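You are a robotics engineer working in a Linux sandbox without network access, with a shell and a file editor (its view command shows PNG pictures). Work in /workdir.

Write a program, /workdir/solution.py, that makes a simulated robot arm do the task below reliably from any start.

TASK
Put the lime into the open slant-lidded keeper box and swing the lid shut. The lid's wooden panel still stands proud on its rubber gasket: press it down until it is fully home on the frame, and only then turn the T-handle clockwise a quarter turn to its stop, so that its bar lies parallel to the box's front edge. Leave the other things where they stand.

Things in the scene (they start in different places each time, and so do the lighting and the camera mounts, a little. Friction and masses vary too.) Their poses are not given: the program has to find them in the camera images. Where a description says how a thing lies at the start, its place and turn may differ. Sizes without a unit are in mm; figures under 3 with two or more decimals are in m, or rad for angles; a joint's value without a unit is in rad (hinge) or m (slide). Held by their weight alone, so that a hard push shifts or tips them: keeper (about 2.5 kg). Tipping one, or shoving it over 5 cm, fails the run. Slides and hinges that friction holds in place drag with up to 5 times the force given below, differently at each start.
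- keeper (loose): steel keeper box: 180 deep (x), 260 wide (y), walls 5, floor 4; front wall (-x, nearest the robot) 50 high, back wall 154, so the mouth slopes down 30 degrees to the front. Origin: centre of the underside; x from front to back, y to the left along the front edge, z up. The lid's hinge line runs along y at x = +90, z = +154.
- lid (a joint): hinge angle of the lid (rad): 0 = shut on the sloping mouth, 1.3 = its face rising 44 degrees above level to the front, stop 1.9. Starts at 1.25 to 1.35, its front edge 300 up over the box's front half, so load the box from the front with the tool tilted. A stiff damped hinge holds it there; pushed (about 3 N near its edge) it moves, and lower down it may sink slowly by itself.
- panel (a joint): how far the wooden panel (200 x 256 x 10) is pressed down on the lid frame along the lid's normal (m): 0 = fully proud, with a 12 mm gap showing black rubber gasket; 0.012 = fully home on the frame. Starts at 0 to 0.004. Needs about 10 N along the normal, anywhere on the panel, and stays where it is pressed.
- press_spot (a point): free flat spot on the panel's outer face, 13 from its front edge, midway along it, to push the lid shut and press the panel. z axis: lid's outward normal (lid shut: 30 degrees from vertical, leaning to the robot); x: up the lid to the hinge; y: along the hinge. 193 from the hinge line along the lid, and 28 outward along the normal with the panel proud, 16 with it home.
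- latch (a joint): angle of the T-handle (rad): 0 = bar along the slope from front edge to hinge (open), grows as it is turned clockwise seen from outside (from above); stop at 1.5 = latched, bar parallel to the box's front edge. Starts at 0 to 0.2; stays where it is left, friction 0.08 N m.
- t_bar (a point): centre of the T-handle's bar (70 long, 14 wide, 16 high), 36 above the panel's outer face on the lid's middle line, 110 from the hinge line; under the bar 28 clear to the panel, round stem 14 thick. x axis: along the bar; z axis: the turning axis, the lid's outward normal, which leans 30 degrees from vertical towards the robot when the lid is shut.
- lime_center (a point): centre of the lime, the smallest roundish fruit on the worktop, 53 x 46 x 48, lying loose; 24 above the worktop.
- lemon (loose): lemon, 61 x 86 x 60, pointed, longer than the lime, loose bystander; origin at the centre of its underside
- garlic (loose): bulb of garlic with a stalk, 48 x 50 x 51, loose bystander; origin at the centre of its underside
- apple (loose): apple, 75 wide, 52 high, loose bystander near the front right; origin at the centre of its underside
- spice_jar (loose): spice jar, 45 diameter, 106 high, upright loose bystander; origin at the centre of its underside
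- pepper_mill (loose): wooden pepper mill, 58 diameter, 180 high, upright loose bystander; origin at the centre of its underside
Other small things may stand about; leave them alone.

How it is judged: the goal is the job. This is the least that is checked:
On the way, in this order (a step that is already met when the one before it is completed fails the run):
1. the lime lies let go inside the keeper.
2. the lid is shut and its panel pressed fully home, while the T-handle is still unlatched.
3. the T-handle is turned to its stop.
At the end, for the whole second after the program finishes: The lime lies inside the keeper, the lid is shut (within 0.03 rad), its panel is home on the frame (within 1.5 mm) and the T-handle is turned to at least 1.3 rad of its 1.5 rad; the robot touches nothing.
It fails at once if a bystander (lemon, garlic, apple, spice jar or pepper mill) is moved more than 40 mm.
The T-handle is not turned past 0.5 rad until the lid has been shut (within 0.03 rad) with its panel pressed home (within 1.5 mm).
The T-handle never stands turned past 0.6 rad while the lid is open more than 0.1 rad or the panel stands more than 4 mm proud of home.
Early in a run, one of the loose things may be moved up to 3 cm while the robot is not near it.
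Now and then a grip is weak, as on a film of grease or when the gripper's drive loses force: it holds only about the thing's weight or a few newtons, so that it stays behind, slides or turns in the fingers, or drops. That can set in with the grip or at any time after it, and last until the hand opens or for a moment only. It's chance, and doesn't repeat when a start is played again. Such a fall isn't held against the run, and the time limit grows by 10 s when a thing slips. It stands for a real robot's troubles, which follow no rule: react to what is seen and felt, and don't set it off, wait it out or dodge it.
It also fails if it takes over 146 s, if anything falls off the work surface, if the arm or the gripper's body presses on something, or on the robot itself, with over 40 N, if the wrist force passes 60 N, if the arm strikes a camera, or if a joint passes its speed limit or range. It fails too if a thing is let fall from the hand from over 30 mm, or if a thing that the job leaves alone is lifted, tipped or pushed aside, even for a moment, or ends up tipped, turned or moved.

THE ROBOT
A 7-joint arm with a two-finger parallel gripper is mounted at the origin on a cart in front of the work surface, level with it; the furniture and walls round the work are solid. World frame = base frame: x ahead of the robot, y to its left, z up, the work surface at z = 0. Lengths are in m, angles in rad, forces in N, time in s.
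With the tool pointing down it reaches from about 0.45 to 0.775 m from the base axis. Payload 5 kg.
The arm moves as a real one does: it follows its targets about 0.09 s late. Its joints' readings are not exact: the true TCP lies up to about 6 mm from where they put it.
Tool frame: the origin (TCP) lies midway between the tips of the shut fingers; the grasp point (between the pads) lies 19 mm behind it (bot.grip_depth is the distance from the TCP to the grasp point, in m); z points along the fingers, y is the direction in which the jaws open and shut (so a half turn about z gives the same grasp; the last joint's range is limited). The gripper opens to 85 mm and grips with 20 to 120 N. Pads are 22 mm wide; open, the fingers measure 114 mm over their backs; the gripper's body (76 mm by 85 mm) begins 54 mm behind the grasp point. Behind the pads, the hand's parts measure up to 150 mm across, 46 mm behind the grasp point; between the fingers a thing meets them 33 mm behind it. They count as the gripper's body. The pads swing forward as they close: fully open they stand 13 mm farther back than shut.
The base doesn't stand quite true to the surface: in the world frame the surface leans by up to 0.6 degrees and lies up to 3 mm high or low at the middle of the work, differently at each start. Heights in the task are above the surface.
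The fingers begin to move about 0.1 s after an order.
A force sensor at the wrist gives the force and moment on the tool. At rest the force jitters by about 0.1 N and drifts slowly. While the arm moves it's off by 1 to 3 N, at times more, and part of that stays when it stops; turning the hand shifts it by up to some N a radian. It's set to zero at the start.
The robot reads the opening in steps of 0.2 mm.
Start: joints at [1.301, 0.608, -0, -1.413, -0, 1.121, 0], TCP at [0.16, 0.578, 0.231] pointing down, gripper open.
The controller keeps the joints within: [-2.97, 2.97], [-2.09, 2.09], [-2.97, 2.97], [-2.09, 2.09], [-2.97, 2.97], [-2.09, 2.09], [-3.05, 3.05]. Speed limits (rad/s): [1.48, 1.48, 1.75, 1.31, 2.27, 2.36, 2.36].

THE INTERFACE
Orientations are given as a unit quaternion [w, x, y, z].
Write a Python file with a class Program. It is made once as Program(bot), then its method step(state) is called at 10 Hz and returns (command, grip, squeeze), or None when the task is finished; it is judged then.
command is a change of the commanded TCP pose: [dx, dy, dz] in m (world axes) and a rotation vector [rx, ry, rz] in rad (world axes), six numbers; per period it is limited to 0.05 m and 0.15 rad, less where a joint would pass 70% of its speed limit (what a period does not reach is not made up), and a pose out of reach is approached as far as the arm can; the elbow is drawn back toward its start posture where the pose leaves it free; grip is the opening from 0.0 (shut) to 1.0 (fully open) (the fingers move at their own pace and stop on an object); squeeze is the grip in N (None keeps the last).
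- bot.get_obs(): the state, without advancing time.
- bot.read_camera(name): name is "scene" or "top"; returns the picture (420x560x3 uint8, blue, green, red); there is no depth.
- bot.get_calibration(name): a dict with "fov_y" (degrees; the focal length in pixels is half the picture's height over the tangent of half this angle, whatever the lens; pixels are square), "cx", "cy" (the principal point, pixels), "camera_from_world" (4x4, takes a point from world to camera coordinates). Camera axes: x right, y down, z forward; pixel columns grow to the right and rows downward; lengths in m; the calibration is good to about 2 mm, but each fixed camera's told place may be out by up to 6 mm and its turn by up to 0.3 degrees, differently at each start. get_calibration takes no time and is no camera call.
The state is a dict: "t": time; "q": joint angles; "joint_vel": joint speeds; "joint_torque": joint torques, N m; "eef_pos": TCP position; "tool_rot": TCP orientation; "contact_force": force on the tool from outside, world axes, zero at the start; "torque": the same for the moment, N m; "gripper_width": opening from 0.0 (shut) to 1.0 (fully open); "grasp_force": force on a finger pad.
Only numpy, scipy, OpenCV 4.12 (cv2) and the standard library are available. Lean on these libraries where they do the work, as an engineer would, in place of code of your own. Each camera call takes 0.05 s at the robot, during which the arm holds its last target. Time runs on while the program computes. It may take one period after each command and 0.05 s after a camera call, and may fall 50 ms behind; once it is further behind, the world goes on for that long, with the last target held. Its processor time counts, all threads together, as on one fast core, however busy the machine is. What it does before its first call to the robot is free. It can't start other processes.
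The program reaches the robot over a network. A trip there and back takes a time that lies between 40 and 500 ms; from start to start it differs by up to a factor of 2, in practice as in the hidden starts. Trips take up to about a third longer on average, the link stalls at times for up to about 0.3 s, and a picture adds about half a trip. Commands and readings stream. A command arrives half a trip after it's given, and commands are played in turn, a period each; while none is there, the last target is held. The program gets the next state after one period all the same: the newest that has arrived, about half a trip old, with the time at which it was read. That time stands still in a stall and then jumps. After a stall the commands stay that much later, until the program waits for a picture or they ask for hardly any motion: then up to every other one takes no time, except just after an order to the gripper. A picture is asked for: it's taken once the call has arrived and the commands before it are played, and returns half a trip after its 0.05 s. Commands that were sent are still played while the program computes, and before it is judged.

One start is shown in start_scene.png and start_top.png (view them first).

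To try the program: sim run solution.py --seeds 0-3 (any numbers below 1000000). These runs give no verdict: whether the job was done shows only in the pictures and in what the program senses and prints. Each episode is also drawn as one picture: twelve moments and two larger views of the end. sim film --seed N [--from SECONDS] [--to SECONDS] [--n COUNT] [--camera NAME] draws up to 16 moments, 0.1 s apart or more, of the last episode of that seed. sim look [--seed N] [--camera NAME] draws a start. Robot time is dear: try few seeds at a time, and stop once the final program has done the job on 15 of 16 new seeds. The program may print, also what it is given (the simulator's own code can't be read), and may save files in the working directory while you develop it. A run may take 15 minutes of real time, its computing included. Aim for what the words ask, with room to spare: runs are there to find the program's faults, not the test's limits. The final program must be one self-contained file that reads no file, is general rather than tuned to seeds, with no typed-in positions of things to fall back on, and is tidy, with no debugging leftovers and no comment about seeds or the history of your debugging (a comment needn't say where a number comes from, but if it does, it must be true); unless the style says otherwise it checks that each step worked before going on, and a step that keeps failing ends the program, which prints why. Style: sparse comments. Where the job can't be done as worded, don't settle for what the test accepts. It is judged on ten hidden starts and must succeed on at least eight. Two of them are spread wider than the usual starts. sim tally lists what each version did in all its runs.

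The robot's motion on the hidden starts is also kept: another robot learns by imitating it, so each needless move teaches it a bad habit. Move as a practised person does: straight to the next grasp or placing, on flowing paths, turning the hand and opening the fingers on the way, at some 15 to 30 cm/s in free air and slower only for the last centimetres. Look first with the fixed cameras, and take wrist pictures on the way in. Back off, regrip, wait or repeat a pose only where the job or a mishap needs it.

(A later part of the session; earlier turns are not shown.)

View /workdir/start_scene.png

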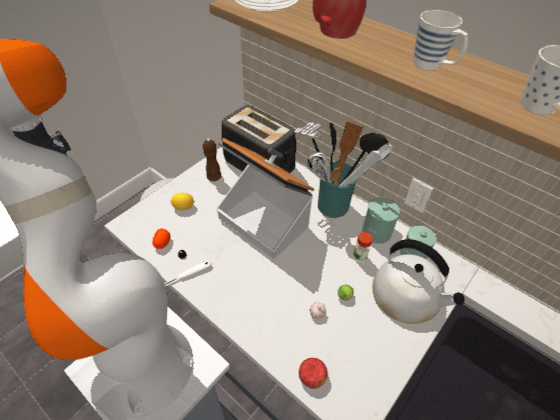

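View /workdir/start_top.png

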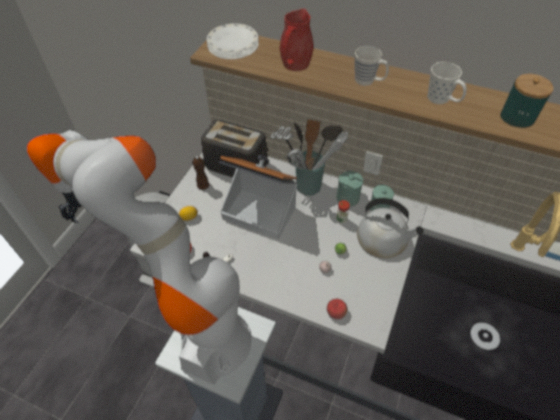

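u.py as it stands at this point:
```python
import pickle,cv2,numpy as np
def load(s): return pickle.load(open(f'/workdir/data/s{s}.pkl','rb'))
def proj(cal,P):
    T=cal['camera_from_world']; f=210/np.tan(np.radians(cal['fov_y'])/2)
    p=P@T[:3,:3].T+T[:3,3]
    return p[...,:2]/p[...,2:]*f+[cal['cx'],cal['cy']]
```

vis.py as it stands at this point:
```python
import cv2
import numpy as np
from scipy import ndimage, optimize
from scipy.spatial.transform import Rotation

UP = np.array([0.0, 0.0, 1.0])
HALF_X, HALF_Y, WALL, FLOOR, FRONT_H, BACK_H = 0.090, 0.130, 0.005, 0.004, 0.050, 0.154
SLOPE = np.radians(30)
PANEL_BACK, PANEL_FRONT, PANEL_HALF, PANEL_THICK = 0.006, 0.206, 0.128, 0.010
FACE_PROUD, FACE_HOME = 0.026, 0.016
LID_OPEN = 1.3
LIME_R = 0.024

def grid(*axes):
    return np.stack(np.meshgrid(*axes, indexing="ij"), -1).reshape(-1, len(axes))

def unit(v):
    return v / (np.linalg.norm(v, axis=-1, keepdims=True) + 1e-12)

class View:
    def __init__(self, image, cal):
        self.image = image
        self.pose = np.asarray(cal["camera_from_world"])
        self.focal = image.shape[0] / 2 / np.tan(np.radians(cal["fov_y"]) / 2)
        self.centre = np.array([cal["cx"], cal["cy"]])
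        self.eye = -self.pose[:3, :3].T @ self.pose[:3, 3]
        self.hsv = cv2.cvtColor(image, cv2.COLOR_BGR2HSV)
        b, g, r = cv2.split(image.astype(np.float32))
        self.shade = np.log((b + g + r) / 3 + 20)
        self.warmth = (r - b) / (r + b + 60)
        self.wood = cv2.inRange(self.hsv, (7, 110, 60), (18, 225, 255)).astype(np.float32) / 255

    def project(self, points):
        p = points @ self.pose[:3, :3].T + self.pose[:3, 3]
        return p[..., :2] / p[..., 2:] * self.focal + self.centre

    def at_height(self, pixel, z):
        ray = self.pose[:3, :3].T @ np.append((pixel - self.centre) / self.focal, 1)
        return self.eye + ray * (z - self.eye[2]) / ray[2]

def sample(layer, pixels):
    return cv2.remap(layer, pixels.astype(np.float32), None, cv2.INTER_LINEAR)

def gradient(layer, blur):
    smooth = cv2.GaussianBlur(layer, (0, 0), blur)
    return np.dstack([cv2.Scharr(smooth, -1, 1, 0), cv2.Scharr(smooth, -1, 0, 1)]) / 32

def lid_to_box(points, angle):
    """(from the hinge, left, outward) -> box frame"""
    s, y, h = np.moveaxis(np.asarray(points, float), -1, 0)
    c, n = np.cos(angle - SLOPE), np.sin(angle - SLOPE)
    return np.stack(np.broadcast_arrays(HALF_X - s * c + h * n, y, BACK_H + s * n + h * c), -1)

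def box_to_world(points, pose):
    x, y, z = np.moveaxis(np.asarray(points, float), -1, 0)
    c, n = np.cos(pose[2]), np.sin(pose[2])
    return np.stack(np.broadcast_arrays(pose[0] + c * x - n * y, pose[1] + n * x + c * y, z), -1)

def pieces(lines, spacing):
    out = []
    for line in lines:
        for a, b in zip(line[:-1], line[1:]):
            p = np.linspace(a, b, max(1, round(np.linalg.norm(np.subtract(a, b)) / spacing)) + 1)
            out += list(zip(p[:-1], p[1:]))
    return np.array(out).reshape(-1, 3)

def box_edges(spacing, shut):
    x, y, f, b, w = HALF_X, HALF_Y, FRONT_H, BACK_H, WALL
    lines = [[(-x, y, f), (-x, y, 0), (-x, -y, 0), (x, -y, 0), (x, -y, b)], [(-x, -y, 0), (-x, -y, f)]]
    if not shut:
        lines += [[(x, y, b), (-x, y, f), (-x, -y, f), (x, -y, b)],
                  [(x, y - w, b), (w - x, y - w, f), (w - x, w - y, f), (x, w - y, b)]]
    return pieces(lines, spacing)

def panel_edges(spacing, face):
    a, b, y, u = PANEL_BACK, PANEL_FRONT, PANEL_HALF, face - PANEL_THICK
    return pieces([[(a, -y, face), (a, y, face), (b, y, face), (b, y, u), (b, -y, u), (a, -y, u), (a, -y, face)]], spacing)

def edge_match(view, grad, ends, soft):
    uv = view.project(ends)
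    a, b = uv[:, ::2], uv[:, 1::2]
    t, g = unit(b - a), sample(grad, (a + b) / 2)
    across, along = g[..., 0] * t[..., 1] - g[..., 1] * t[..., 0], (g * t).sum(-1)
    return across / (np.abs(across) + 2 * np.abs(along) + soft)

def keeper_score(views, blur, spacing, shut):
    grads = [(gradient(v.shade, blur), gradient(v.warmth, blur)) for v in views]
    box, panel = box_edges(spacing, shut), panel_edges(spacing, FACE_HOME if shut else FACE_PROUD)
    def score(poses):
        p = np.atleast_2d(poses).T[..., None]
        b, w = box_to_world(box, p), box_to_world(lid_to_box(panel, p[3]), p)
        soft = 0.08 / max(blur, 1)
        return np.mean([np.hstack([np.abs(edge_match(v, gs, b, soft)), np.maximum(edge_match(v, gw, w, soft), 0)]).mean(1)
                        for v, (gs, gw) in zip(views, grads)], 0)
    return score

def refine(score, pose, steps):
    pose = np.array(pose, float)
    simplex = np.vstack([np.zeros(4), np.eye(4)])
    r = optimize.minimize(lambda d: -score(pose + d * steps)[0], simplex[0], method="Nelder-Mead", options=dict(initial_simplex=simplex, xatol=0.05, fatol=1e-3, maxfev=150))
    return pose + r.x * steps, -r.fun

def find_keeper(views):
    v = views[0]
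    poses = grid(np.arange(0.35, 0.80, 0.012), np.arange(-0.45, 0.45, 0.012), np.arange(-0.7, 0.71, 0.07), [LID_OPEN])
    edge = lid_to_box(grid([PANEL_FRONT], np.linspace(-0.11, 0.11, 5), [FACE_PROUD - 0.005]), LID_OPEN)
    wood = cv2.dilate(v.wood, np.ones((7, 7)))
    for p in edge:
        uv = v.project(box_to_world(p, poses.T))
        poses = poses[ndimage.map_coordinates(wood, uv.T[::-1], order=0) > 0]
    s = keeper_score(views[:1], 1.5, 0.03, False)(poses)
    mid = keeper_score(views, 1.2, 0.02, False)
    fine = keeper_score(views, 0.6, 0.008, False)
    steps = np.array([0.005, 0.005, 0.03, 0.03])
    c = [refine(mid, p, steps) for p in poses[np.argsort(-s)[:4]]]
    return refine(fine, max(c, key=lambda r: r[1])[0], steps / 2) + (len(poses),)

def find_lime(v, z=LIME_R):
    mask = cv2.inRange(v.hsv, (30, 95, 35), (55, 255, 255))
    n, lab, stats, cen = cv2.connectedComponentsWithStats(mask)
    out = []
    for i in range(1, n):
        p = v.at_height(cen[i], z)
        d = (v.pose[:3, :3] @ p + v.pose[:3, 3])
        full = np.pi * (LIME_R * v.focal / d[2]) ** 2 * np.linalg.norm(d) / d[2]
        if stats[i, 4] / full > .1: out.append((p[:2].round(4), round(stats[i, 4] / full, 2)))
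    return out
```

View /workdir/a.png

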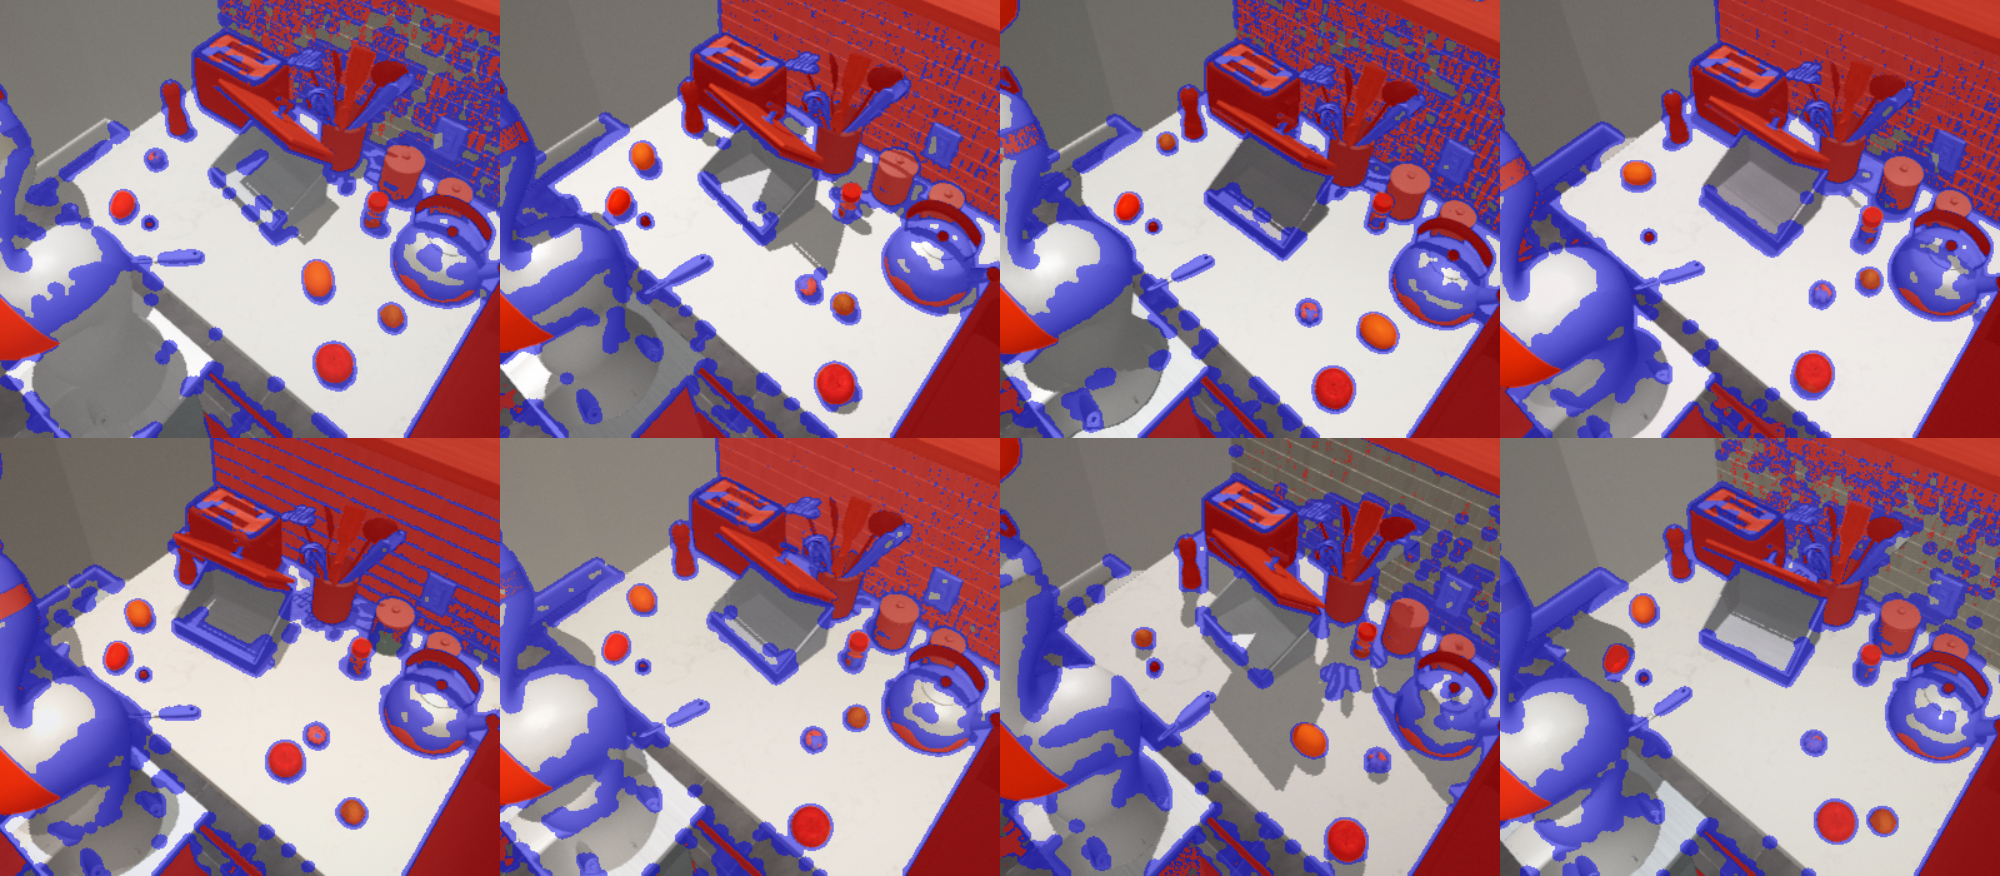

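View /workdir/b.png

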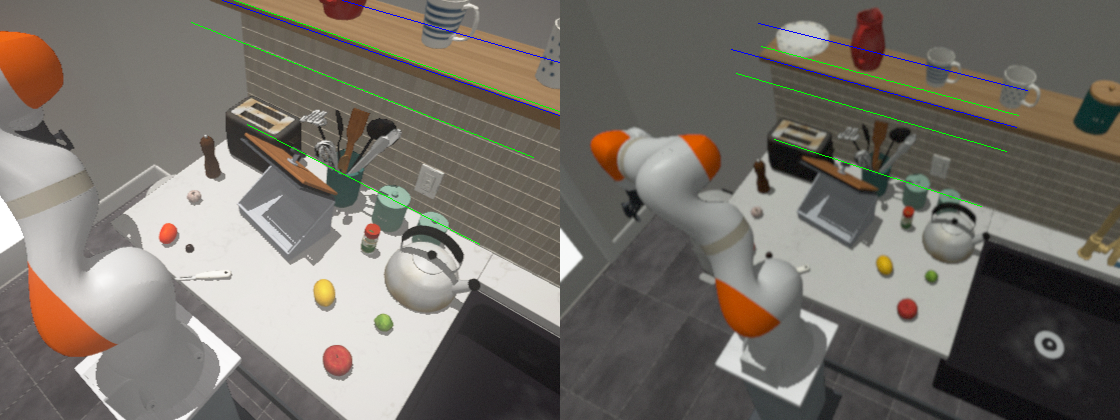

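```bash
cd /workdir; cat > idle.py <<'E'
import numpy as np, cv2
class Program:
    def __init__(s, bot): s.bot=bot; s.last=None; s.n=0
    def step(s, st):
        s.n+=1
        if s.n%4==1:
            im=cv2.GaussianBlur(s.bot.read_camera('scene'),(0,0),1.2).astype(np.float32); im*=128/im.mean()
            if s.last is not None:
                m=np.abs(im-s.last).max(2)>28
                if m.sum()>8: print(round(st['t'],1),m.sum(),np.argwhere(m).mean(0)[::-1].round())
            s.last=im
        return None if st['t']>13 else (np.zeros(6),1.0,None)
E
sim run idle.py --seeds 0-7 | grep -v peaks
```

```text
seed 0: ran (14.76 s)
seed 1: ran (14.62 s)
seed 2: ran (15.12 s)
seed 3: ran (14.64 s)
seed 4: ran (15.07 s)
seed 5: ran (14.87 s)
seed 6: ran (14.84 s)
seed 7: ran (15.02 s)
seed 0 drawn, picture: /workdir/pics/film_24_0.png
seed 1 drawn, picture: /workdir/pics/film_24_1.png
seed 2 drawn, picture: /workdir/pics/film_24_2.png
seed 3 drawn, picture: /workdir/pics/film_24_3.png
seed 4 drawn, picture: /workdir/pics/film_24_4.png
seed 5 drawn, picture: /workdir/pics/film_24_5.png
seed 6 drawn, picture: /workdir/pics/film_24_6.png
seed 7 drawn, picture: /workdir/pics/film_24_7.png
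8 run
```

```bash
cd /workdir; cat > solution.py <<'E'
"""Put the lime in the keeper, shut the lid, press its panel home and turn the T-handle."""
import cv2
import numpy as np
from scipy import interpolate, ndimage, optimize
from scipy.spatial.transform import Rotation

cv2.setNumThreads(1)

PERIOD = 0.1
UP = np.array([0.0, 0.0, 1.0])

# Robot
SHOULDER = np.array([0.0, 0.0, 0.36])
UPPER_ARM, FOREARM, HAND = 0.42, 0.40, 0.2994
MIN_REACH, MAX_REACH = 0.425, 0.79  # shoulder to wrist
STROKE, GRIP_DEPTH, PAD_HALF = 0.085, 0.0187, 0.011

# Keeper. Its pose is (x, y, yaw, lid angle); lid coordinates are (from the hinge, left, outward).
HALF_X, HALF_Y, WALL, FLOOR, FRONT_H, BACK_H = 0.090, 0.130, 0.005, 0.004, 0.050, 0.154
SLOPE, LID_OPEN = np.radians(30), 1.3
PANEL_BACK, PANEL_FRONT, PANEL_HALF, PANEL_THICK = 0.006, 0.206, 0.128, 0.010
FACE_PROUD, FACE_HOME = 0.026, 0.016
BAR_FROM_HINGE, BAR_HEIGHT, LATCH_STOP = 0.110, 0.036, 1.5

LIME_R = 0.024


class Failure(Exception):
    pass


def grid(*axes):
    return np.stack(np.meshgrid(*axes, indexing="ij"), -1).reshape(-1, len(axes))


def norm(v):
    return np.linalg.norm(v, axis=-1)


def unit(v):
    return v / (norm(v)[..., None] + 1e-12)


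def vec(x, y, z):
    return np.stack(np.broadcast_arrays(x, y, z), -1).astype(float)


def parts(points):
    return np.moveaxis(np.asarray(points, float), -1, 0)


def excess(v):
    return np.maximum(v, 0)


def box_to_world(points, keeper):
    x, y, z = parts(points)
    c, s = np.cos(keeper[2]), np.sin(keeper[2])
    return vec(keeper[0] + c * x - s * y, keeper[1] + s * x + c * y, z)


def world_to_box(points, keeper):
    return box_to_world(points - vec(keeper[0], keeper[1], 0), (0, 0, -keeper[2]))


def lid_to_world(points, keeper, angle=0.0):
    r, y, h = parts(points)
    c, s = np.cos(angle - SLOPE), np.sin(angle - SLOPE)
    return box_to_world(vec(HALF_X - r * c + h * s, y, BACK_H + r * s + h * c), keeper)


def lid_direction(v, keeper, angle=0.0):
    return lid_to_world(v, keeper, angle) - lid_to_world(np.zeros(3), keeper, angle)


# ---------------------------------------------------------------- robot shape

def tool_rotation(back, jaw):
    """Tool with its wrist towards `back` and its jaw axis as near to `jaw` as that allows."""
    z = -unit(back)
    x = unit(np.cross(jaw, z))
    return Rotation.from_matrix(np.stack(np.broadcast_arrays(x, np.cross(z, x), z), -1))


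def wrist_of(pos, rot):
    return pos - HAND * rot.as_matrix()[..., 2]


def reach_error(wrist):
    reach = norm(wrist - SHOULDER)
    return excess(MIN_REACH - reach) + excess(reach - MAX_REACH)


def elbow_of(wrist):
    reach = norm(wrist - SHOULDER)[..., None]
    out = (wrist - SHOULDER) / reach
    along = (reach ** 2 + UPPER_ARM ** 2 - FOREARM ** 2) / (2 * reach)
    return SHOULDER + along * out + np.sqrt(excess(UPPER_ARM ** 2 - along ** 2)) * unit(UP - out * out[..., 2:])


# Balls that cover the open hand and the lime in it: (along the jaw axis, behind the TCP, radius).
FINGER_BALLS = [(0.046, 0.016, 0.013), (0.046, 0.040, 0.016), (0.053, 0.066, 0.022), (0.040, 0.095, 0.024)]
HAND_BALLS = np.array(FINGER_BALLS + [(-y, b, r) for y, b, r in FINGER_BALLS] + [
    (0, GRIP_DEPTH, 0.027), (0, 0.100, 0.046), (0, 0.135, 0.046), (0, 0.175, 0.052), (0, 0.220, 0.062),
    (0, HAND, 0.090)])
FOREARM_BALLS = np.array([(0.2, 0.080), (0.45, 0.075)])  # (share of the way to the elbow, radius)
RADII = np.append(HAND_BALLS[:, 2], FOREARM_BALLS[:, 1])


def robot_balls(pos, rot):
    m = rot.as_matrix()[..., None, :, :]
    hand = pos[..., None, :] + HAND_BALLS[:, :1] * m[..., 1] - HAND_BALLS[:, 1:2] * m[..., 2]
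    wrist = hand[..., -1:, :]
    return np.concatenate([hand, wrist + FOREARM_BALLS[:, :1] * (elbow_of(wrist) - wrist)], -2)


# ---------------------------------------------------------------- vision

class View:
    """One picture, its camera, and the part of it that the robot leaves free."""

    def __init__(self, image, cal, pos, rot):
        self.image = image
        self.pose = np.asarray(cal["camera_from_world"])
        self.focal = image.shape[0] / 2 / np.tan(np.radians(cal["fov_y"]) / 2)
        self.centre = np.array([cal["cx"], cal["cy"]])
        self.eye = -self.pose[:3, :3].T @ self.pose[:3, 3]
        self.hsv = cv2.cvtColor(image, cv2.COLOR_BGR2HSV)
        b, g, r = cv2.split(image.astype(np.float32))
        self.shade = np.log((b + g + r) / 3 + 20)
        self.warmth = (r - b) / (r + b + 60)
        self.free = np.ones(image.shape[:2], np.float32)
        wrist = wrist_of(pos, rot)
        joints = np.array([np.zeros(3), SHOULDER, elbow_of(wrist), wrist])
        arm = np.linspace(joints[:-1], joints[1:], 8).reshape(-1, 3)
        for p, radius in [*zip(robot_balls(pos, rot), RADII), *((p, 0.08) for p in arm)]:
            self.blank(self.free, p, radius)

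    def project(self, points):
        p = points @ self.pose[:3, :3].T + self.pose[:3, 3]
        return p[..., :2] / p[..., 2:] * self.focal + self.centre

    def scale(self, point):
        return self.focal / (self.pose[2, :3] @ point + self.pose[2, 3])

    def at_height(self, pixel, z):
        ray = self.pose[:3, :3].T @ np.append((pixel - self.centre) / self.focal, 1)
        return self.eye + ray * (z - self.eye[2]) / ray[2]

    def blank(self, layer, point, radius):
        cv2.circle(layer, np.round(self.project(point)).astype(int), round(abs(radius * self.scale(point))), 0, -1)


def sample(layer, pixels):
    return cv2.remap(layer, pixels.astype(np.float32), None, cv2.INTER_LINEAR)


def gradient(layer, blur):
    smooth = cv2.GaussianBlur(layer, (0, 0), blur)
    return cv2.merge([cv2.Scharr(smooth, -1, 1, 0), cv2.Scharr(smooth, -1, 0, 1)]) / 32


def pieces(lines, spacing):
    """Cuts polylines into short pieces and returns their ends, two rows a piece."""
    ends = []
    for line in lines:
        for a, b in zip(line[:-1], line[1:]):
            p = np.linspace(a, b, max(1, round(norm(np.subtract(a, b)) / spacing)) + 1)
            ends += zip(p[:-1], p[1:])
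    return np.reshape(ends, (-1, 3))


def keeper_edges(spacing, shut):
    x, y, f, b, w = HALF_X, HALF_Y, FRONT_H, BACK_H, WALL
    box = [[(-x, y, f), (-x, y, 0), (-x, -y, 0), (x, -y, 0), (x, -y, b)], [(-x, -y, 0), (-x, -y, f)]]
    if not shut:
        box += [[(x, y - i, b), (i - x, y - i, f), (i - x, i - y, f), (x, i - y, b)] for i in (0, w)]
    near, far, y = PANEL_BACK, PANEL_FRONT, PANEL_HALF
    top = FACE_HOME if shut else FACE_PROUD
    low = top - PANEL_THICK
    panel = [[(near, -y, top), (near, y, top), (far, y, top), (far, y, low), (far, -y, low), (near, -y, low)]]
    return pieces(box, spacing), pieces(panel, spacing)


def keeper_score(view, blur, spacing, shut):
    """Returns a function that rates keeper poses by how well the model's edges match the picture."""
    shade, warmth = gradient(view.shade, blur), gradient(view.warmth, blur)
    shade, warmth = shade * view.free[..., None], warmth * view.free[..., None]
    box, panel = keeper_edges(spacing, shut)

    def match(grad, ends):
        uv = view.project(ends)
        a, b = uv[:, ::2], uv[:, 1::2]
        t, g = unit(b - a), sample(grad, (a + b) / 2)
        across, along = g[..., 0] * t[..., 1] - g[..., 1] * t[..., 0], (g * t).sum(-1)
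        return across / (np.abs(across) + 2 * np.abs(along) + 0.08 / max(blur, 1))

    def score(poses):
        k = np.atleast_2d(poses).T[..., None]
        steel, wood = match(shade, box_to_world(box, k)), match(warmth, lid_to_world(panel, k, k[3]))
        return np.hstack([np.abs(steel), excess(wood)]).mean(1)

    return score


def climb(score, pose, size):
    steps = size * np.array([1, 1, 6, 6])
    simplex = np.vstack([np.zeros(4), np.eye(4)])
    best = optimize.minimize(lambda d: -score(pose + d * steps)[0], simplex[0], method="Nelder-Mead",
                             options=dict(initial_simplex=simplex, xatol=0.07, fatol=1e-3, maxfev=150))
    return pose + best.x * steps, -best.fun


def fit_keeper(view, guesses, shut=False):
    """The best keeper pose near any of the guesses, and its score."""
    rough = keeper_score(view, 1.4, 0.025, shut)
    starts = guesses[np.argsort(-rough(guesses))[:3]]
    pose = max((climb(rough, p, 0.005) for p in starts), key=lambda fit: fit[1])[0]
    return climb(keeper_score(view, 0.6, 0.008, shut), pose, 0.0025)


def keeper_guesses(view):
    """Every pose within reach that puts the open panel's front edge on wood-coloured pixels."""
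    poses = grid(np.arange(0.35, 0.8, 0.012), np.arange(-0.45, 0.45, 0.012), np.arange(-0.7, 0.71, 0.07), [LID_OPEN])
    wood = cv2.dilate(cv2.inRange(view.hsv, (7, 100, 50), (18, 235, 255)), np.ones((7, 7)))
    for y in np.linspace(-0.11, 0.11, 5):
        uv = view.project(lid_to_world((PANEL_FRONT, y, FACE_PROUD - PANEL_THICK / 2), poses.T, LID_OPEN))
        poses = poses[ndimage.map_coordinates(wood, uv.T[::-1], order=0) > 0]
    return poses


def find_lime(view):
    """The centre of the lime, taken as lying down, and the share of it in sight."""
    count, _, stats, centres = cv2.connectedComponentsWithStats(cv2.inRange(view.hsv, (30, 95, 35), (55, 255, 255)))
    best = None, 0.0
    for i in range(1, count):
        p = view.at_height(centres[i], LIME_R)
        share = stats[i, cv2.CC_STAT_AREA] / (np.pi * (LIME_R * view.scale(p)) ** 2)
        if max(best[1], 0.2) < share < 1.4 and norm(p) < 0.9:
            best = p, share
    return best


def find_latch(view, keeper):
    """The T-handle's angle, from the grey bar against the wood, and the contrast of that fit."""
    angle, dr, dy = grid(np.arange(-0.3, 1.9, 0.04), *[np.arange(-0.006, 0.0061, 0.002)] * 2).T[..., None]

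    def warmth(along, across, up):
        a, b, h = grid(along, across, up).T
        c, s = np.cos(angle), np.sin(angle)
        p = vec(BAR_FROM_HINGE + dr + a * c - b * s, dy + a * s + b * c, FACE_HOME + BAR_HEIGHT + h)
        return sample(view.warmth, view.project(lid_to_world(p, keeper))).mean(1)

    bar = warmth(np.linspace(-0.033, 0.033, 10), (-0.006, 0.006), (-0.007, 0.007))
    return angle[np.argmin(bar), 0], np.median(bar) - bar.min()


class Clutter:
    """Distance to whatever stands on the worktop, other than the keeper and the lime."""
    CELL, CORNER, SHAPE = 0.01, np.array([0.24, -0.53, 0.015]), (54, 107, 24)

    def __init__(self, view, keeper, lime):
        cells = self.CORNER + self.CELL * np.moveaxis(np.indices(self.SHAPE), 0, -1)
        image = cv2.GaussianBlur(view.image, (0, 0), 0.8).astype(np.float32)
        colours = sample(image, view.project(cells[:, :, 0])).reshape(-1, 3)
        worktop = np.median(colours[colours.sum(1) >= np.percentile(colours.sum(1), 60)], 0)
        b, g, r = cv2.split(image / worktop)
        level = (b + g + r) / 3
        tint = (np.maximum(np.maximum(b, g), r) - np.minimum(np.minimum(b, g), r)) / (level + 0.05)
        # Bare worktop, lit or in shadow, is untinted and smooth; closing bridges the shadows' edges.
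        plain = (tint < 0.13) & (level > 0.33)
        bare = (plain & (norm(gradient(view.shade, 0.8)) < 0.01)).astype(np.uint8)
        bare = cv2.morphologyEx(bare, cv2.MORPH_OPEN, np.ones((3, 3)))
        bare = cv2.morphologyEx(bare, cv2.MORPH_CLOSE, cv2.getStructuringElement(cv2.MORPH_ELLIPSE, (11, 11)))
        _, label, stats, _ = cv2.connectedComponentsWithStats(bare & plain)
        mask = (label == 0) | (stats[label, cv2.CC_STAT_AREA] < 1000)
        mask = cv2.erode(mask.astype(np.float32), np.ones((3, 3))) * view.free
        view.blank(mask, lime, LIME_R + 0.018)
        solid = sample(mask, view.project(cells.reshape(-1, self.SHAPE[2], 3))).reshape(self.SHAPE) > 0.5
        x, y, _ = parts(world_to_box(cells[:, :, 0], keeper))
        solid[(np.abs(x - 0.05) < HALF_X + 0.09) & (np.abs(y - 0.02) < HALF_Y + 0.06)] = False
        self.field = (ndimage.distance_transform_edt(~np.logical_and.accumulate(solid, 2)) - 0.3) * self.CELL

    def distance(self, points):
        index = (points - self.CORNER) / self.CELL
        inside = np.clip(index, 0, np.array(self.SHAPE) - 1)
        return np.hypot(ndimage.map_coordinates(self.field, parts(inside), order=1), norm(index - inside) * self.CELL)


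# ---------------------------------------------------------------- planning

def solid_distance(*beyond):
    """Signed distance to a block, given how far the points lie beyond each pair of its faces."""
    return np.sqrt(sum(excess(b) ** 2 for b in beyond)) + np.minimum(np.maximum.reduce(beyond), 0)


def keeper_distance(points, keeper):
    x, y, z = parts(world_to_box(points, keeper))
    y, ahead, above = np.abs(y), HALF_X - x, z - BACK_H
    rim = ahead * np.sin(SLOPE) + above * np.cos(SLOPE)
    front = solid_distance(np.abs(x + HALF_X - WALL / 2) - WALL / 2, y - HALF_Y, z - FRONT_H)
    back = solid_distance(np.abs(ahead - WALL / 2) - WALL / 2, y - HALF_Y, above)
    sides = solid_distance(np.abs(x) - HALF_X, np.abs(y - HALF_Y + WALL / 2) - WALL / 2, rim)
    c, s = np.cos(keeper[3] - SLOPE), np.sin(keeper[3] - SLOPE)
    r, h = ahead * c + above * s, above * c - ahead * s
    lid = solid_distance(np.abs(r - 0.104) - 0.104, y - HALF_Y, np.abs(h - 0.014) - 0.014)
    handle = solid_distance(np.abs(r - BAR_FROM_HINGE) - 0.035, y - 0.012, np.abs(h - 0.03) - 0.042)
    return np.minimum.reduce([front, back, sides, lid, handle])


def clearances(pos, rot, keeper, clutter):
    balls = robot_balls(pos, rot)
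    return keeper_distance(balls, keeper) - RADII, clutter.distance(balls) - RADII


def heading(angle):
    return vec(np.cos(angle), np.sin(angle), 0)


def leaning(tilt, towards):
    return np.sin(tilt)[..., None] * heading(towards) + np.cos(tilt)[..., None] * UP


def choose_grasp(lime, keeper, clutter):
    tilt, towards, twist = grid([0, 0.15, 0.3, 0.45, 0.6, 0.8], np.arange(12) * np.pi / 6, np.arange(-1.5, 1.6, 0.25)).T
    back = leaning(tilt, towards)
    rot = tool_rotation(back, heading(np.arctan2(lime[1], lime[0]) / 2 + np.pi / 2 + twist))
    pos = lime + 0.002 * UP - GRIP_DEPTH * back
    to_keeper, to_clutter = (d.min(1) for d in clearances(pos, rot, keeper, clutter))
    cost = (tilt + 0.1 * twist ** 2 + 3 * np.abs(rot.as_matrix()[:, 2, 1]) + 200 * reach_error(wrist_of(pos, rot))
            + sum(15 * excess(0.04 - d) + 150 * excess(0.01 - d) for d in (to_keeper, to_clutter)))
    best = np.argmin(cost)
    return pos[best], rot[best]


def choose_release(keeper, clutter, start):
    """A pose over the keeper's floor with the wrist between the lid's edge and the arm's inner reach."""
    x, y, tilt, side = grid(np.linspace(-0.03, 0.03, 4), np.linspace(-0.045, 0.045, 5),
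                            np.arange(0.45, 1.0, 0.075), np.arange(-0.9, 0.91, 0.15)).T
    back = leaning(tilt, keeper[2] + np.pi + side)
    rot = tool_rotation(back, heading(keeper[2] + np.pi / 2 + side))
    pos = box_to_world(vec(x, y, FLOOR + LIME_R + 0.006), keeper) - GRIP_DEPTH * back
    wrist = wrist_of(pos, rot)
    room = np.minimum(*clearances(pos, rot, keeper, clutter)).min(1)
    cost = (tilt + 0.3 * side ** 2 + 3 * norm(wrist - wrist_of(*start)) + 60 * excess(0.022 - room)
            + 100 * (reach_error(wrist) + reach_error(wrist + 0.03 * back)))
    best = np.argmin(cost)
    return pos[best], rot[best]


def plan_path(start, goal, leave, arrive, keeper, clutter, margin, bulge=0.0):
    """A smooth path that sets off along `leave`, comes in from `arrive`, and keeps clear and within reach."""
    count, samples = 8, 30
    knots = np.r_[0, 0, 0, np.linspace(0, 1, count - 2), 1, 1, 1]
    basis = interpolate.BSpline(knots, np.eye(count), 3)
    first = np.append(start[0], np.zeros(3))
    last = np.append(goal[0], (goal[1] * start[1].inv()).as_rotvec())
    net = np.vstack([first, np.linspace(first + np.r_[leave, 0, 0, 0], last + np.r_[arrive, 0, 0, 0], count - 2), last])
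    net[2:-2, :3] += np.array([[0.7], [1], [1], [0.7]]) * bulge
    free = np.zeros(net.shape, bool)
    free[2:-2] = True
    u = np.linspace(0, 1, samples)
    weights = basis(u)
    inner = np.clip(np.minimum(u, 1 - u) / 0.25, 0, 1)

    def poses(points):
        points = points.reshape(-1, 6)
        return points[:, :3], Rotation.from_rotvec(points[:, 3:]) * start[1]

    def wanted(at_ends, full):
        near = np.minimum(at_ends, full)[(u > 0.5).astype(int)].T
        return (near + (full - near) * inner).T

    ends = poses(net[[0, -1]])
    room = [wanted(d, m) for d, m in zip(clearances(*ends, keeper, clutter), (margin, 0.045))]
    height = wanted(ends[0][:, 2], 0.095)

    def residuals(xs):
        nets = np.repeat(net[None], len(xs), 0)
        nets[:, free] = xs
        points = weights @ nets
        pos, rot = poses(points)
        wrist = wrist_of(pos, rot).reshape(len(xs), samples, 3)
        track = np.concatenate([points * [1, 1, 1, 0.1, 0.1, 0.1], wrist], -1)
        tight = [norm(excess(want - d.reshape(len(xs), samples, -1)))
                 for want, d in zip(room, clearances(pos, rot, keeper, clutter))]
        terms = [np.diff(track, axis=1), 4 * np.diff(track, 2, axis=1), 6 * tight[0], 3 * tight[1],
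                 15 * reach_error(wrist), 3 * excess(height - points[..., 2])]
        return np.hstack([t.reshape(len(xs), -1) for t in terms])

    def jacobian(x):
        r = residuals(np.vstack([x, x + 1e-4 * np.eye(len(x))]))
        return (r[1:] - r[0]).T / 1e-4

    net[free] = optimize.least_squares(lambda x: residuals(x[None])[0], net[free], jacobian,
                                       x_scale=0.05, ftol=3e-3, max_nfev=25).x
    return poses(basis(np.linspace(0, 1, 100)) @ net)


def curve(start, goal, *via):
    """A Bezier path between two poses."""
    u = np.linspace(0, 1, 40)
    pos = interpolate.BPoly(np.array([start[0], *via, goal[0]])[:, None], [0, 1])(u)
    share = np.sin(np.minimum(u / 0.85, 1) * np.pi / 2) ** 2 if via else u
    return pos, Rotation.from_rotvec(np.outer(share, (goal[1] * start[1].inv()).as_rotvec())) * start[1]


def join(*paths):
    return np.vstack([p[0] for p in paths]), Rotation.concatenate([p[1] for p in paths])


def timed(path, speed, spin=0.9):
    """The path's poses one period apart, easing in and out. The speed may vary along the path."""
    pos, rot = path
    wrist = wrist_of(pos, rot)
    bend = np.arccos(np.clip((norm(wrist - SHOULDER) ** 2 - UPPER_ARM ** 2 - FOREARM ** 2)
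                             / (2 * UPPER_ARM * FOREARM), -1, 1))
    spans = np.max([norm(np.diff(pos, axis=0)) / np.broadcast_to(speed, len(pos))[1:],
                    norm(np.diff(wrist, axis=0)) / 0.32, np.abs(np.diff(bend)) / 0.7,
                    (rot[1:] * rot[:-1].inv()).magnitude() / spin], 0)
    clock = np.append(0, np.cumsum(spans + 1e-6))
    ticks = np.linspace(0, clock[-1], int(clock[-1] / PERIOD) + 2)
    ease = np.hanning(7)[1:-1]
    ticks = np.convolve(np.pad(ticks, len(ease) - 1, "edge"), ease / ease.sum(), "valid")[1:]
    rows = np.hstack([pos, (rot * rot[0].inv()).as_rotvec()])
    rows = interpolate.make_interp_spline(clock, rows, k=1)(ticks)
    return list(zip(rows[:, :3], Rotation.from_rotvec(rows[:, 3:]) * rot[0]))


def lid_push(keeper, side, angle, face):
    """Poses of the shut fingertips on the panel, near its front edge and beside the T-handle."""
    rise = angle - SLOPE
    spot = vec(0.174 + 0.010 * np.abs(np.sin(rise)), 0.07 * side, face + PAD_HALF * np.abs(np.sin(rise)))
    back = leaning(0.25 * excess(rise), keeper[2] + np.pi)
    return lid_to_world(spot, keeper, angle), tool_rotation(back, heading(keeper[2] + np.pi / 2))


def handle_axis(keeper, tip):
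    """The tool direction nearest to the lid's normal that the arm can reach with a bent wrist."""
    back = leaning(np.linspace(SLOPE, 0, 31), keeper[2] + np.pi)
    return back[np.argmin(reach_error(tip + (HAND + 0.04) * back))]


# ---------------------------------------------------------------- the job

class Program:
    def __init__(self, bot):
        self.bot = bot
        self.grip, self.squeeze = 1.0, 30.0
        self.job = self.run()

    def step(self, state):
        self.state = state
        try:
            return next(self.job), self.grip, self.squeeze
        except Failure as failure:
            print(f"Stopped: {failure}")
        except StopIteration:
            print("Done: lime inside, lid shut, panel home, T-handle turned.")
        return None

    def run(self):
        self.pose = self.measured()
        self.survey()
        yield from self.load_lime()
        yield from self.shut_lid()
        yield from self.turn_handle()

    # Sensing

    def measured(self):
        return np.array(self.state["eef_pos"]), Rotation.from_quat(self.state["tool_rot"], scalar_first=True)

    def force(self):
        return np.array(self.state["contact_force"])

    def opening(self):
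        return self.state["gripper_width"] * STROKE

    def holds_lime(self):
        return 0.034 < self.opening() < 0.06

    def look(self, camera="scene"):
        return View(self.bot.read_camera(camera), self.bot.get_calibration(camera), *self.pose)

    def survey(self):
        began = self.state["t"]
        scene, top = self.look(), self.look("top")
        trip = (self.bot.get_obs()["t"] - began) / 3
        self.lag = int(np.clip(np.ceil(trip / PERIOD), 1, 7)) + 2  # periods from an order to its reading
        guesses = keeper_guesses(scene)
        keeper, score = fit_keeper(scene, guesses) if len(guesses) else (None, 0)
        if score < 0.25:
            raise Failure("the open keeper is not in sight")
        # Each camera's calibration is a little off: scene readings are shifted to the mean of the two.
        self.keeper_shift, self.lime_shift = np.zeros(4), np.zeros(3)
        other, score = fit_keeper(top, keeper[None])
        if score > 0.25 and norm((other - keeper)[:2]) < 0.025:
            self.keeper_shift[:2] = self.lime_shift[:2] = 0.4 * (other - keeper)[:2]
        self.keeper = keeper + self.keeper_shift
        (lime, _), (other, share) = find_lime(scene), find_lime(top)
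        if lime is None and other is None:
            raise Failure("the lime is not in sight")
        if lime is None:
            lime = other
        elif share > 0.5 and norm(other - lime) < 0.025:
            self.lime_shift = 0.4 * (other - lime)
        self.lime = lime + self.lime_shift
        self.clutter = Clutter(scene, keeper, lime)

    def track_keeper(self, view, angles, shut=False):
        shifts = np.arange(-0.032, 0.033, 0.008)
        guesses = grid(shifts, shifts, (-0.06, 0, 0.06), angles) + np.append(self.keeper[:3], 0)
        keeper, score = fit_keeper(view, guesses - self.keeper_shift, shut)
        if score > 0.15:
            self.keeper = keeper + self.keeper_shift
        return score > 0.15

    def track_lime(self, view, least):
        lime, share = find_lime(view)
        if share > least:
            self.lime = lime + self.lime_shift
            return True
        lime, share = find_lime(self.look("top"))
        if share > 0.8 * least:
            self.lime = lime - 1.5 * self.lime_shift
        return share > 0.8 * least

    def lime_inside(self):
        x, y, _ = world_to_box(self.lime, self.keeper)
        return abs(x) < HALF_X and abs(y) < HALF_Y

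    # Moving

    def command(self, pos, rot):
        change = np.append(pos - self.pose[0], (rot * self.pose[1].inv()).as_rotvec())
        self.pose = pos, rot
        return change

    def wait(self, periods):
        for _ in range(periods):
            yield np.zeros(6)

    def follow(self, path, speed=0.28, spin=0.9, until=None):
        """Plays a path; returns False if `until` cut it short."""
        for pose in timed(path, speed, spin):
            if until and until():
                return False
            yield self.command(*pose)
        return True

    def plan(self, goal, leave, arrive, margin, bulge=0.0):
        return plan_path(self.pose, goal, leave, arrive, self.keeper, self.clutter, margin, bulge)

    def back(self):
        return -self.pose[1].as_matrix()[:, 2]

    def close_hand(self):
        self.grip = 0.0
        began = last = self.opening()
        for _ in range(25):
            read_at = self.state["t"]
            yield np.zeros(6)
            if self.state["t"] > read_at and began - self.opening() > 0.004 and last - self.opening() < 0.0005:
                return
            last = self.opening()

    # Steps

    def load_lime(self):
        yield from self.pick_lime()
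        yield from self.place_lime()
        self.side = np.sign(world_to_box(wrist_of(*self.pose), self.keeper)[1])
        goal = lid_push(self.keeper, self.side, self.keeper[3] + 0.15, FACE_PROUD)
        front = -heading(self.keeper[2])
        path = self.plan(goal, 0.02 * (self.back() + UP), 0.02 * (front + 0.5 * UP), 0.03, 0.13 * front)
        for pose in timed(path, 0.28):
            if pose[0][2] > 0.1:
                self.grip = 0.0
            yield self.command(*pose)
        view = self.look()
        self.track_keeper(view, np.arange(0.9, 1.7, 0.1))
        if not (self.track_lime(view, 0.25) and self.lime_inside()):
            raise Failure("no lime")

    def pick_lime(self):
        pos, rot = choose_grasp(self.lime, self.keeper, self.clutter)
        back = -rot.as_matrix()[:, 2]
        yield from self.follow(self.plan((pos + 0.08 * back, rot), 0.03 * unit((pos - self.pose[0]) * [1, 1, 0]), 0.02 * back, 0.05))
        seen = self.lime
        self.track_lime(self.look(), 0.55)
        pos = pos + self.lime - seen
        yield from self.follow(curve(self.pose, (pos, rot), pos + 0.07 * back, pos + 0.05 * back), 0.12)
        yield from self.close_hand()
        if not self.holds_lime():
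            raise Failure("missed")

    def place_lime(self):
        goal = choose_release(self.keeper, self.clutter, self.pose)
        back = -goal[1].as_matrix()[:, 2]
        path = self.plan(goal, 0.04 * self.back(), 0.015 * (back + UP), 0.03, 0.06 * UP - 0.08 * heading(self.keeper[2]))
        room = clearances(*path, self.keeper, self.clutter)[0].min(1)
        cut = max(20, np.argmax(room < 0.05))
        yield from self.follow((path[0][:cut], path[1][:cut]))
        self.track_keeper(self.look(), [self.keeper[3]])
        self.look("top")
        yield from self.follow((path[0][cut - 1:], path[1][cut - 1:]), 0.18)
        self.grip = 0.85
        yield from self.wait(4)

    def shut_lid(self):
        path = lid_push(self.keeper, self.side, np.linspace(self.keeper[3] + 0.1, 0.05, 50), FACE_PROUD)
        yield from self.follow(join(curve(self.pose, (path[0][0], path[1][0])), path), 0.1)
        normal = lid_direction(UP, self.keeper)
        for _ in range(100):
            if self.force() @ normal > 30:
                break
            yield self.command(self.pose[0] - 0.0004 * normal, self.pose[1])
        yield from self.wait(8)

    def turn_handle(self):
        normal = lid_direction(UP, self.keeper)
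        tip = lid_to_world((BAR_FROM_HINGE, 0, FACE_HOME + 0.025), self.keeper)
        back = handle_axis(self.keeper, tip)

        def rot(angle):
            return tool_rotation(back, np.cross(lid_direction(heading(angle), self.keeper), back))

        path = curve(self.pose, (tip + 0.05 * back, rot(0.1)), self.pose[0] + 0.06 * (normal + UP))
        for i, pose in enumerate(timed(path, 0.2)):
            if i > 3:
                self.grip = 0.6
            yield self.command(*pose)
        self.look()
        yield from self.follow(curve(self.pose, (tip, rot(0.1))), 0.1)
        self.squeeze = 40.0
        yield from self.close_hand()
        angles = np.linspace(0.1, 1.56, 30)
        yield from self.follow((np.tile(tip, (30, 1)), rot(angles)), spin=0.6)
        yield from self.wait(6)
        self.grip = 0.6
        yield from self.wait(5)
        yield from self.follow(curve(self.pose, (tip + 0.03 * back + 0.05 * UP, self.pose[1])), 0.15)
        self.look()
E
cat > t3.py <<'E'
from u import *; from solution import *; import time,sys
np.set_printoptions(precision=3,suppress=True,linewidth=200)
class Bot:
    def __init__(s,d): s.d=d
    def read_camera(s,c): return s.d[c][0]
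    def get_calibration(s,c): return s.d['cal_'+c]
    def get_obs(s): return s.d['st']
def rep(n,p,path,t):
    t=time.process_time()-t
    a,b=clearances(*path,p.keeper,p.clutter); w=wrist_of(*path)
    print('   %s keeper %.0f (ball %d @%d) clutter %.0f reach %.3f len %.2f T %.1f maxtilt %.2f zmax %.2f cpu %.2f'%(n,a.min()*1e3,a.min(0).argmin(),a.min(1).argmin(),b.min()*1e3,norm(w-SHOULDER).min(),norm(np.diff(path[0],axis=0)).sum(),len(timed(path,.28))/10,np.arccos(-path[1].as_matrix()[:,2,2].clip(-1,1)).max(),path[0][:,2].max(),t))
    p.pose=path[0][-1],path[1][-1]
for s in range(16):
    d=load(s); p=Program(Bot(d)); p.state=d['st']; p.pose=p.measured(); t=time.process_time(); p.survey()
    g=choose_grasp(p.lime,p.keeper,p.clutter); b=-g[1].as_matrix()[:,2]; r=choose_release(p.keeper,p.clutter,g); rb=-r[1].as_matrix()[:,2]
    print(s,p.keeper,p.lime,'back',b,'jaw',g[1].as_matrix()[:,1],'rel',world_to_box(r[0]+GRIP_DEPTH*rb,p.keeper),rb,round(time.process_time()-t,2))
    t=time.process_time(); rep('go   ',p,p.plan((g[0]+.08*b,g[1]),.03*unit((g[0]-p.pose[0])*[1,1,0]),.02*b,.05),t); p.pose=g
    f=-heading(p.keeper[2])
    t=time.process_time(); rep('carry',p,p.plan(r,.04*b,.015*(rb+UP),.03,.06*UP+.08*f),t)
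    side=np.sign(world_to_box(wrist_of(*p.pose),p.keeper)[1])
    t=time.process_time(); rep('out  ',p,p.plan(lid_push(p.keeper,side,p.keeper[3]+.15,FACE_PROUD),.02*(rb+UP),.02*(f+.5*UP),.03,.13*f),t)
E
OMP_NUM_THREADS=1 python3 t3.py
```

```text
0 [ 0.572  0.044 -0.202  1.351] [ 0.459 -0.4    0.024] back [-0.149  0.     0.989] jaw [0.106 0.994 0.016] rel [ 0.03  -0.     0.034] [-0.64   0.235  0.732] 0.17
   go    keeper 47 (ball 2 @63) clutter 38 reach 0.424 len 1.09 T 4.5 maxtilt 0.16 zmax 0.27 cpu 0.05
   carry keeper 28 (ball 8 @99) clutter 42 reach 0.425 len 0.67 T 2.9 maxtilt 0.75 zmax 0.17 cpu 0.06
   out   keeper 14 (ball 8 @96) clutter 136 reach 0.425 len 0.50 T 2.3 maxtilt 0.75 zmax 0.37 cpu 0.06
1 [0.558 0.127 0.179 1.334] [ 0.432 -0.15   0.024] back [ 0. -0.  1.] jaw [ 0.166  0.986 -0.   ] rel [0.03  0.    0.034] [-0.551 -0.401  0.732] 0.14
   go    keeper 65 (ball 12 @78) clutter 68 reach 0.425 len 0.80 T 3.3 maxtilt 0.16 zmax 0.23 cpu 0.04
   carry keeper 14 (ball 13 @91) clutter 102 reach 0.423 len 0.43 T 2.6 maxtilt 0.75 zmax 0.11 cpu 0.09
   out   keeper 13 (ball 13 @7) clutter 102 reach 0.422 len 0.58 T 2.8 maxtilt 0.75 zmax 0.36 cpu 0.08
2 [ 0.552  0.051 -0.177  1.345] [ 0.43  -0.313  0.024] back [ 0. -0.  1.] jaw [ 0.875  0.485 -0.   ] rel [ 0.03  -0.     0.034] [-0.606  0.313  0.732] 0.13
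   go    keeper 47 (ball 3 @63) clutter 35 reach 0.424 len 1.01 T 4.2 maxtilt 0.36 zmax 0.24 cpu 0.05
   carry keeper 27 (ball 0 @99) clutter 11 reach 0.425 len 0.72 T 3.1 maxtilt 0.75 zmax 0.20 cpu 0.08
   out   keeper 14 (ball 8 @96) clutter 96 reach 0.425 len 0.51 T 2.4 maxtilt 0.75 zmax 0.37 cpu 0.04
3 [0.538 0.035 0.034 1.35 ] [0.507 0.395 0.024] back [-0.149 -0.     0.989] jaw [-0.079  0.997 -0.012] rel [0.01  0.022 0.034] [-0.514  0.447  0.732] 0.13
   go    keeper 152 (ball 13 @99) clutter 40 reach 0.586 len 0.43 T 2.7 maxtilt 0.15 zmax 0.23 cpu 0.03
   carry keeper 12 (ball 3 @96) clutter 25 reach 0.425 len 0.52 T 2.4 maxtilt 0.77 zmax 0.12 cpu 0.09
   out   keeper 11 (ball 3 @3) clutter 93 reach 0.424 len 0.52 T 2.7 maxtilt 0.76 zmax 0.37 cpu 0.08
4 [ 0.579  0.074 -0.166  1.333] [ 0.459 -0.173  0.024] back [ 0. -0.  1.] jaw [ 0.179  0.984 -0.   ] rel [ 0.03  -0.     0.034] [-0.672  0.113  0.732] 0.14
   go    keeper 48 (ball 11 @79) clutter 64 reach 0.425 len 0.84 T 3.5 maxtilt 0.21 zmax 0.23 cpu 0.04
   carry keeper 28 (ball 9 @99) clutter 100 reach 0.425 len 0.46 T 2.2 maxtilt 0.75 zmax 0.13 cpu 0.08
   out   keeper 14 (ball 8 @96) clutter 131 reach 0.425 len 0.50 T 2.3 maxtilt 0.75 zmax 0.37 cpu 0.05
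5 [ 0.576  0.106 -0.095  1.315] [ 0.42  -0.42   0.024] back [ 0. -0.  1.] jaw [ 0.382  0.924 -0.   ] rel [ 0.03  -0.     0.034] [-0.679  0.065  0.732] 0.14
   go    keeper 49 (ball 2 @59) clutter 41 reach 0.424 len 1.08 T 4.3 maxtilt 0.11 zmax 0.23 cpu 0.05
   carry keeper 24 (ball 8 @84) clutter 42 reach 0.424 len 0.72 T 3.2 maxtilt 0.75 zmax 0.13 cpu 0.05
   out   keeper 15 (ball 8 @96) clutter 123 reach 0.425 len 0.51 T 2.3 maxtilt 0.75 zmax 0.36 cpu 0.07
6 [ 0.569  0.056 -0.05   1.361] [ 0.543 -0.296  0.024] back [-0.256  0.148  0.955] jaw [ 0.481  0.877 -0.007] rel [ 0.01  -0.045  0.034] [-0.548  0.3    0.781] 0.14
   go    keeper 48 (ball 10 @73) clutter 36 reach 0.425 len 0.97 T 3.9 maxtilt 0.30 zmax 0.23 cpu 0.05
   carry keeper 20 (ball 13 @92) clutter 14 reach 0.424 len 0.53 T 2.4 maxtilt 0.67 zmax 0.14 cpu 0.05
   out   keeper 14 (ball 8 @96) clutter 129 reach 0.425 len 0.51 T 2.3 maxtilt 0.67 zmax 0.37 cpu 0.08
7 [ 0.569  0.122 -0.118  1.331] [0.369 0.46  0.024] back [ 0.    -0.296  0.955] jaw [-0.993 -0.115 -0.036] rel [0.01  0.022 0.034] [-0.571  0.254  0.781] 0.14
   go    keeper 110 (ball 13 @99) clutter 32 reach 0.508 len 0.32 T 3.6 maxtilt 0.30 zmax 0.23 cpu 0.02
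   carry keeper 20 (ball 9 @99) clutter 9 reach 0.439 len 0.49 T 3.0 maxtilt 0.67 zmax 0.11 cpu 0.06
   out   keeper 14 (ball 8 @96) clutter 97 reach 0.442 len 0.49 T 2.2 maxtilt 0.67 zmax 0.37 cpu 0.08
8 [0.558 0.123 0.127 1.316] [ 0.336 -0.4    0.024] back [ 0. -0.  1.] jaw [ 0.422  0.907 -0.   ] rel [ 0.03  -0.022  0.034] [-0.571 -0.372  0.732] 0.14
   go    keeper 92 (ball 2 @58) clutter 41 reach 0.424 len 1.06 T 4.3 maxtilt 0.20 zmax 0.24 cpu 0.06
   carry keeper 6 (ball 13 @91) clutter 42 reach 0.421 len 0.75 T 3.3 maxtilt 0.75 zmax 0.14 cpu 0.10
   out   keeper 10 (ball 13 @8) clutter 111 reach 0.422 len 0.57 T 2.9 maxtilt 0.75 zmax 0.36 cpu 0.09
9 [0.583 0.047 0.109 1.351] [ 0.396 -0.19   0.024] back [ 0. -0.  1.] jaw [ 0.221  0.975 -0.   ] rel [0.01  0.    0.034] [-0.53  -0.331  0.781] 0.14
   go    keeper 91 (ball 12 @76) clutter 64 reach 0.425 len 0.83 T 3.4 maxtilt 0.25 zmax 0.23 cpu 0.04
   carry keeper 19 (ball 13 @95) clutter 68 reach 0.425 len 0.40 T 2.2 maxtilt 0.67 zmax 0.11 cpu 0.07
   out   keeper 14 (ball 8 @96) clutter 117 reach 0.425 len 0.50 T 2.3 maxtilt 0.67 zmax 0.37 cpu 0.08
10 [ 0.591  0.041 -0.136  1.298] [ 0.521 -0.288  0.024] back [-0.129  0.075  0.989] jaw [ 0.482  0.876 -0.003] rel [0.03  0.023 0.034] [-0.672 -0.111  0.732] 0.14
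   go    keeper 49 (ball 11 @74) clutter 44 reach 0.424 len 0.96 T 3.9 maxtilt 0.16 zmax 0.23 cpu 0.04
   carry keeper 20 (ball 13 @95) clutter 34 reach 0.424 len 0.53 T 2.5 maxtilt 0.75 zmax 0.12 cpu 0.09
   out   keeper 15 (ball 8 @96) clutter 135 reach 0.424 len 0.54 T 2.7 maxtilt 0.75 zmax 0.36 cpu 0.09
11 [ 0.532  0.067 -0.191  1.3  ] [0.318 0.277 0.024] back [ 0. -0.  1.] jaw [-0.571  0.821  0.   ] rel [0.03  0.022 0.034] [-0.601  0.321  0.732] 0.14
   go    keeper 124 (ball 13 @99) clutter 81 reach 0.422 len 0.38 T 3.2 maxtilt 0.04 zmax 0.23 cpu 0.02
   carry keeper 20 (ball 2 @96) clutter 43 reach 0.424 len 0.43 T 2.3 maxtilt 0.75 zmax 0.11 cpu 0.07
   out   keeper 15 (ball 8 @96) clutter 99 reach 0.425 len 0.50 T 2.3 maxtilt 0.75 zmax 0.36 cpu 0.08
12 [ 0.552  0.126 -0.122  1.274] [ 0.36  -0.323  0.024] back [ 0. -0.  1.] jaw [-0.135  0.991  0.   ] rel [ 0.03  -0.     0.034] [-0.657  0.183  0.732] 0.14
   go    keeper 61 (ball 11 @61) clutter 44 reach 0.425 len 0.95 T 4.2 maxtilt 0.36 zmax 0.23 cpu 0.03
   carry keeper 19 (ball 13 @94) clutter 19 reach 0.424 len 0.70 T 3.3 maxtilt 0.75 zmax 0.16 cpu 0.07
   out   keeper 16 (ball 8 @96) clutter 81 reach 0.425 len 0.50 T 2.3 maxtilt 0.75 zmax 0.36 cpu 0.08
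13 [ 0.585  0.116 -0.102  1.331] [ 0.446 -0.209  0.024] back [ 0. -0.  1.] jaw [ 0.452  0.892 -0.   ] rel [0.03  0.    0.034] [-0.668 -0.134  0.732] 0.13
   go    keeper 59 (ball 11 @72) clutter 59 reach 0.425 len 0.86 T 3.5 maxtilt 0.17 zmax 0.23 cpu 0.04
   carry keeper 26 (ball 13 @93) clutter 40 reach 0.425 len 0.49 T 2.3 maxtilt 0.75 zmax 0.12 cpu 0.08
   out   keeper 14 (ball 8 @96) clutter 114 reach 0.424 len 0.51 T 2.3 maxtilt 0.75 zmax 0.37 cpu 0.06
14 [0.578 0.063 0.145 1.346] [ 0.364 -0.435  0.024] back [ 0. -0.  1.] jaw [ 0.423  0.906 -0.   ] rel [ 0.01  -0.022  0.034] [-0.564 -0.269  0.781] 0.14
   go    keeper 122 (ball 11 @61) clutter 39 reach 0.425 len 1.07 T 4.3 maxtilt 0.28 zmax 0.23 cpu 0.04
   carry keeper 20 (ball 6 @93) clutter 22 reach 0.425 len 0.66 T 2.8 maxtilt 0.67 zmax 0.13 cpu 0.05
   out   keeper 14 (ball 8 @96) clutter 150 reach 0.425 len 0.50 T 2.2 maxtilt 0.67 zmax 0.37 cpu 0.07
15 [ 0.57   0.109 -0.194  1.299] [ 0.463 -0.392  0.024] back [-0.149  0.     0.989] jaw [0.098 0.995 0.015] rel [0.03  0.022 0.034] [-0.681  0.03   0.732] 0.14
   go    keeper 47 (ball 3 @60) clutter 40 reach 0.424 len 1.05 T 4.2 maxtilt 0.15 zmax 0.23 cpu 0.04
   carry keeper 24 (ball 13 @93) clutter 40 reach 0.424 len 0.77 T 3.3 maxtilt 0.75 zmax 0.17 cpu 0.08
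   out   keeper 15 (ball 8 @96) clutter 119 reach 0.425 len 0.51 T 2.3 maxtilt 0.75 zmax 0.36 cpu 0.07
```

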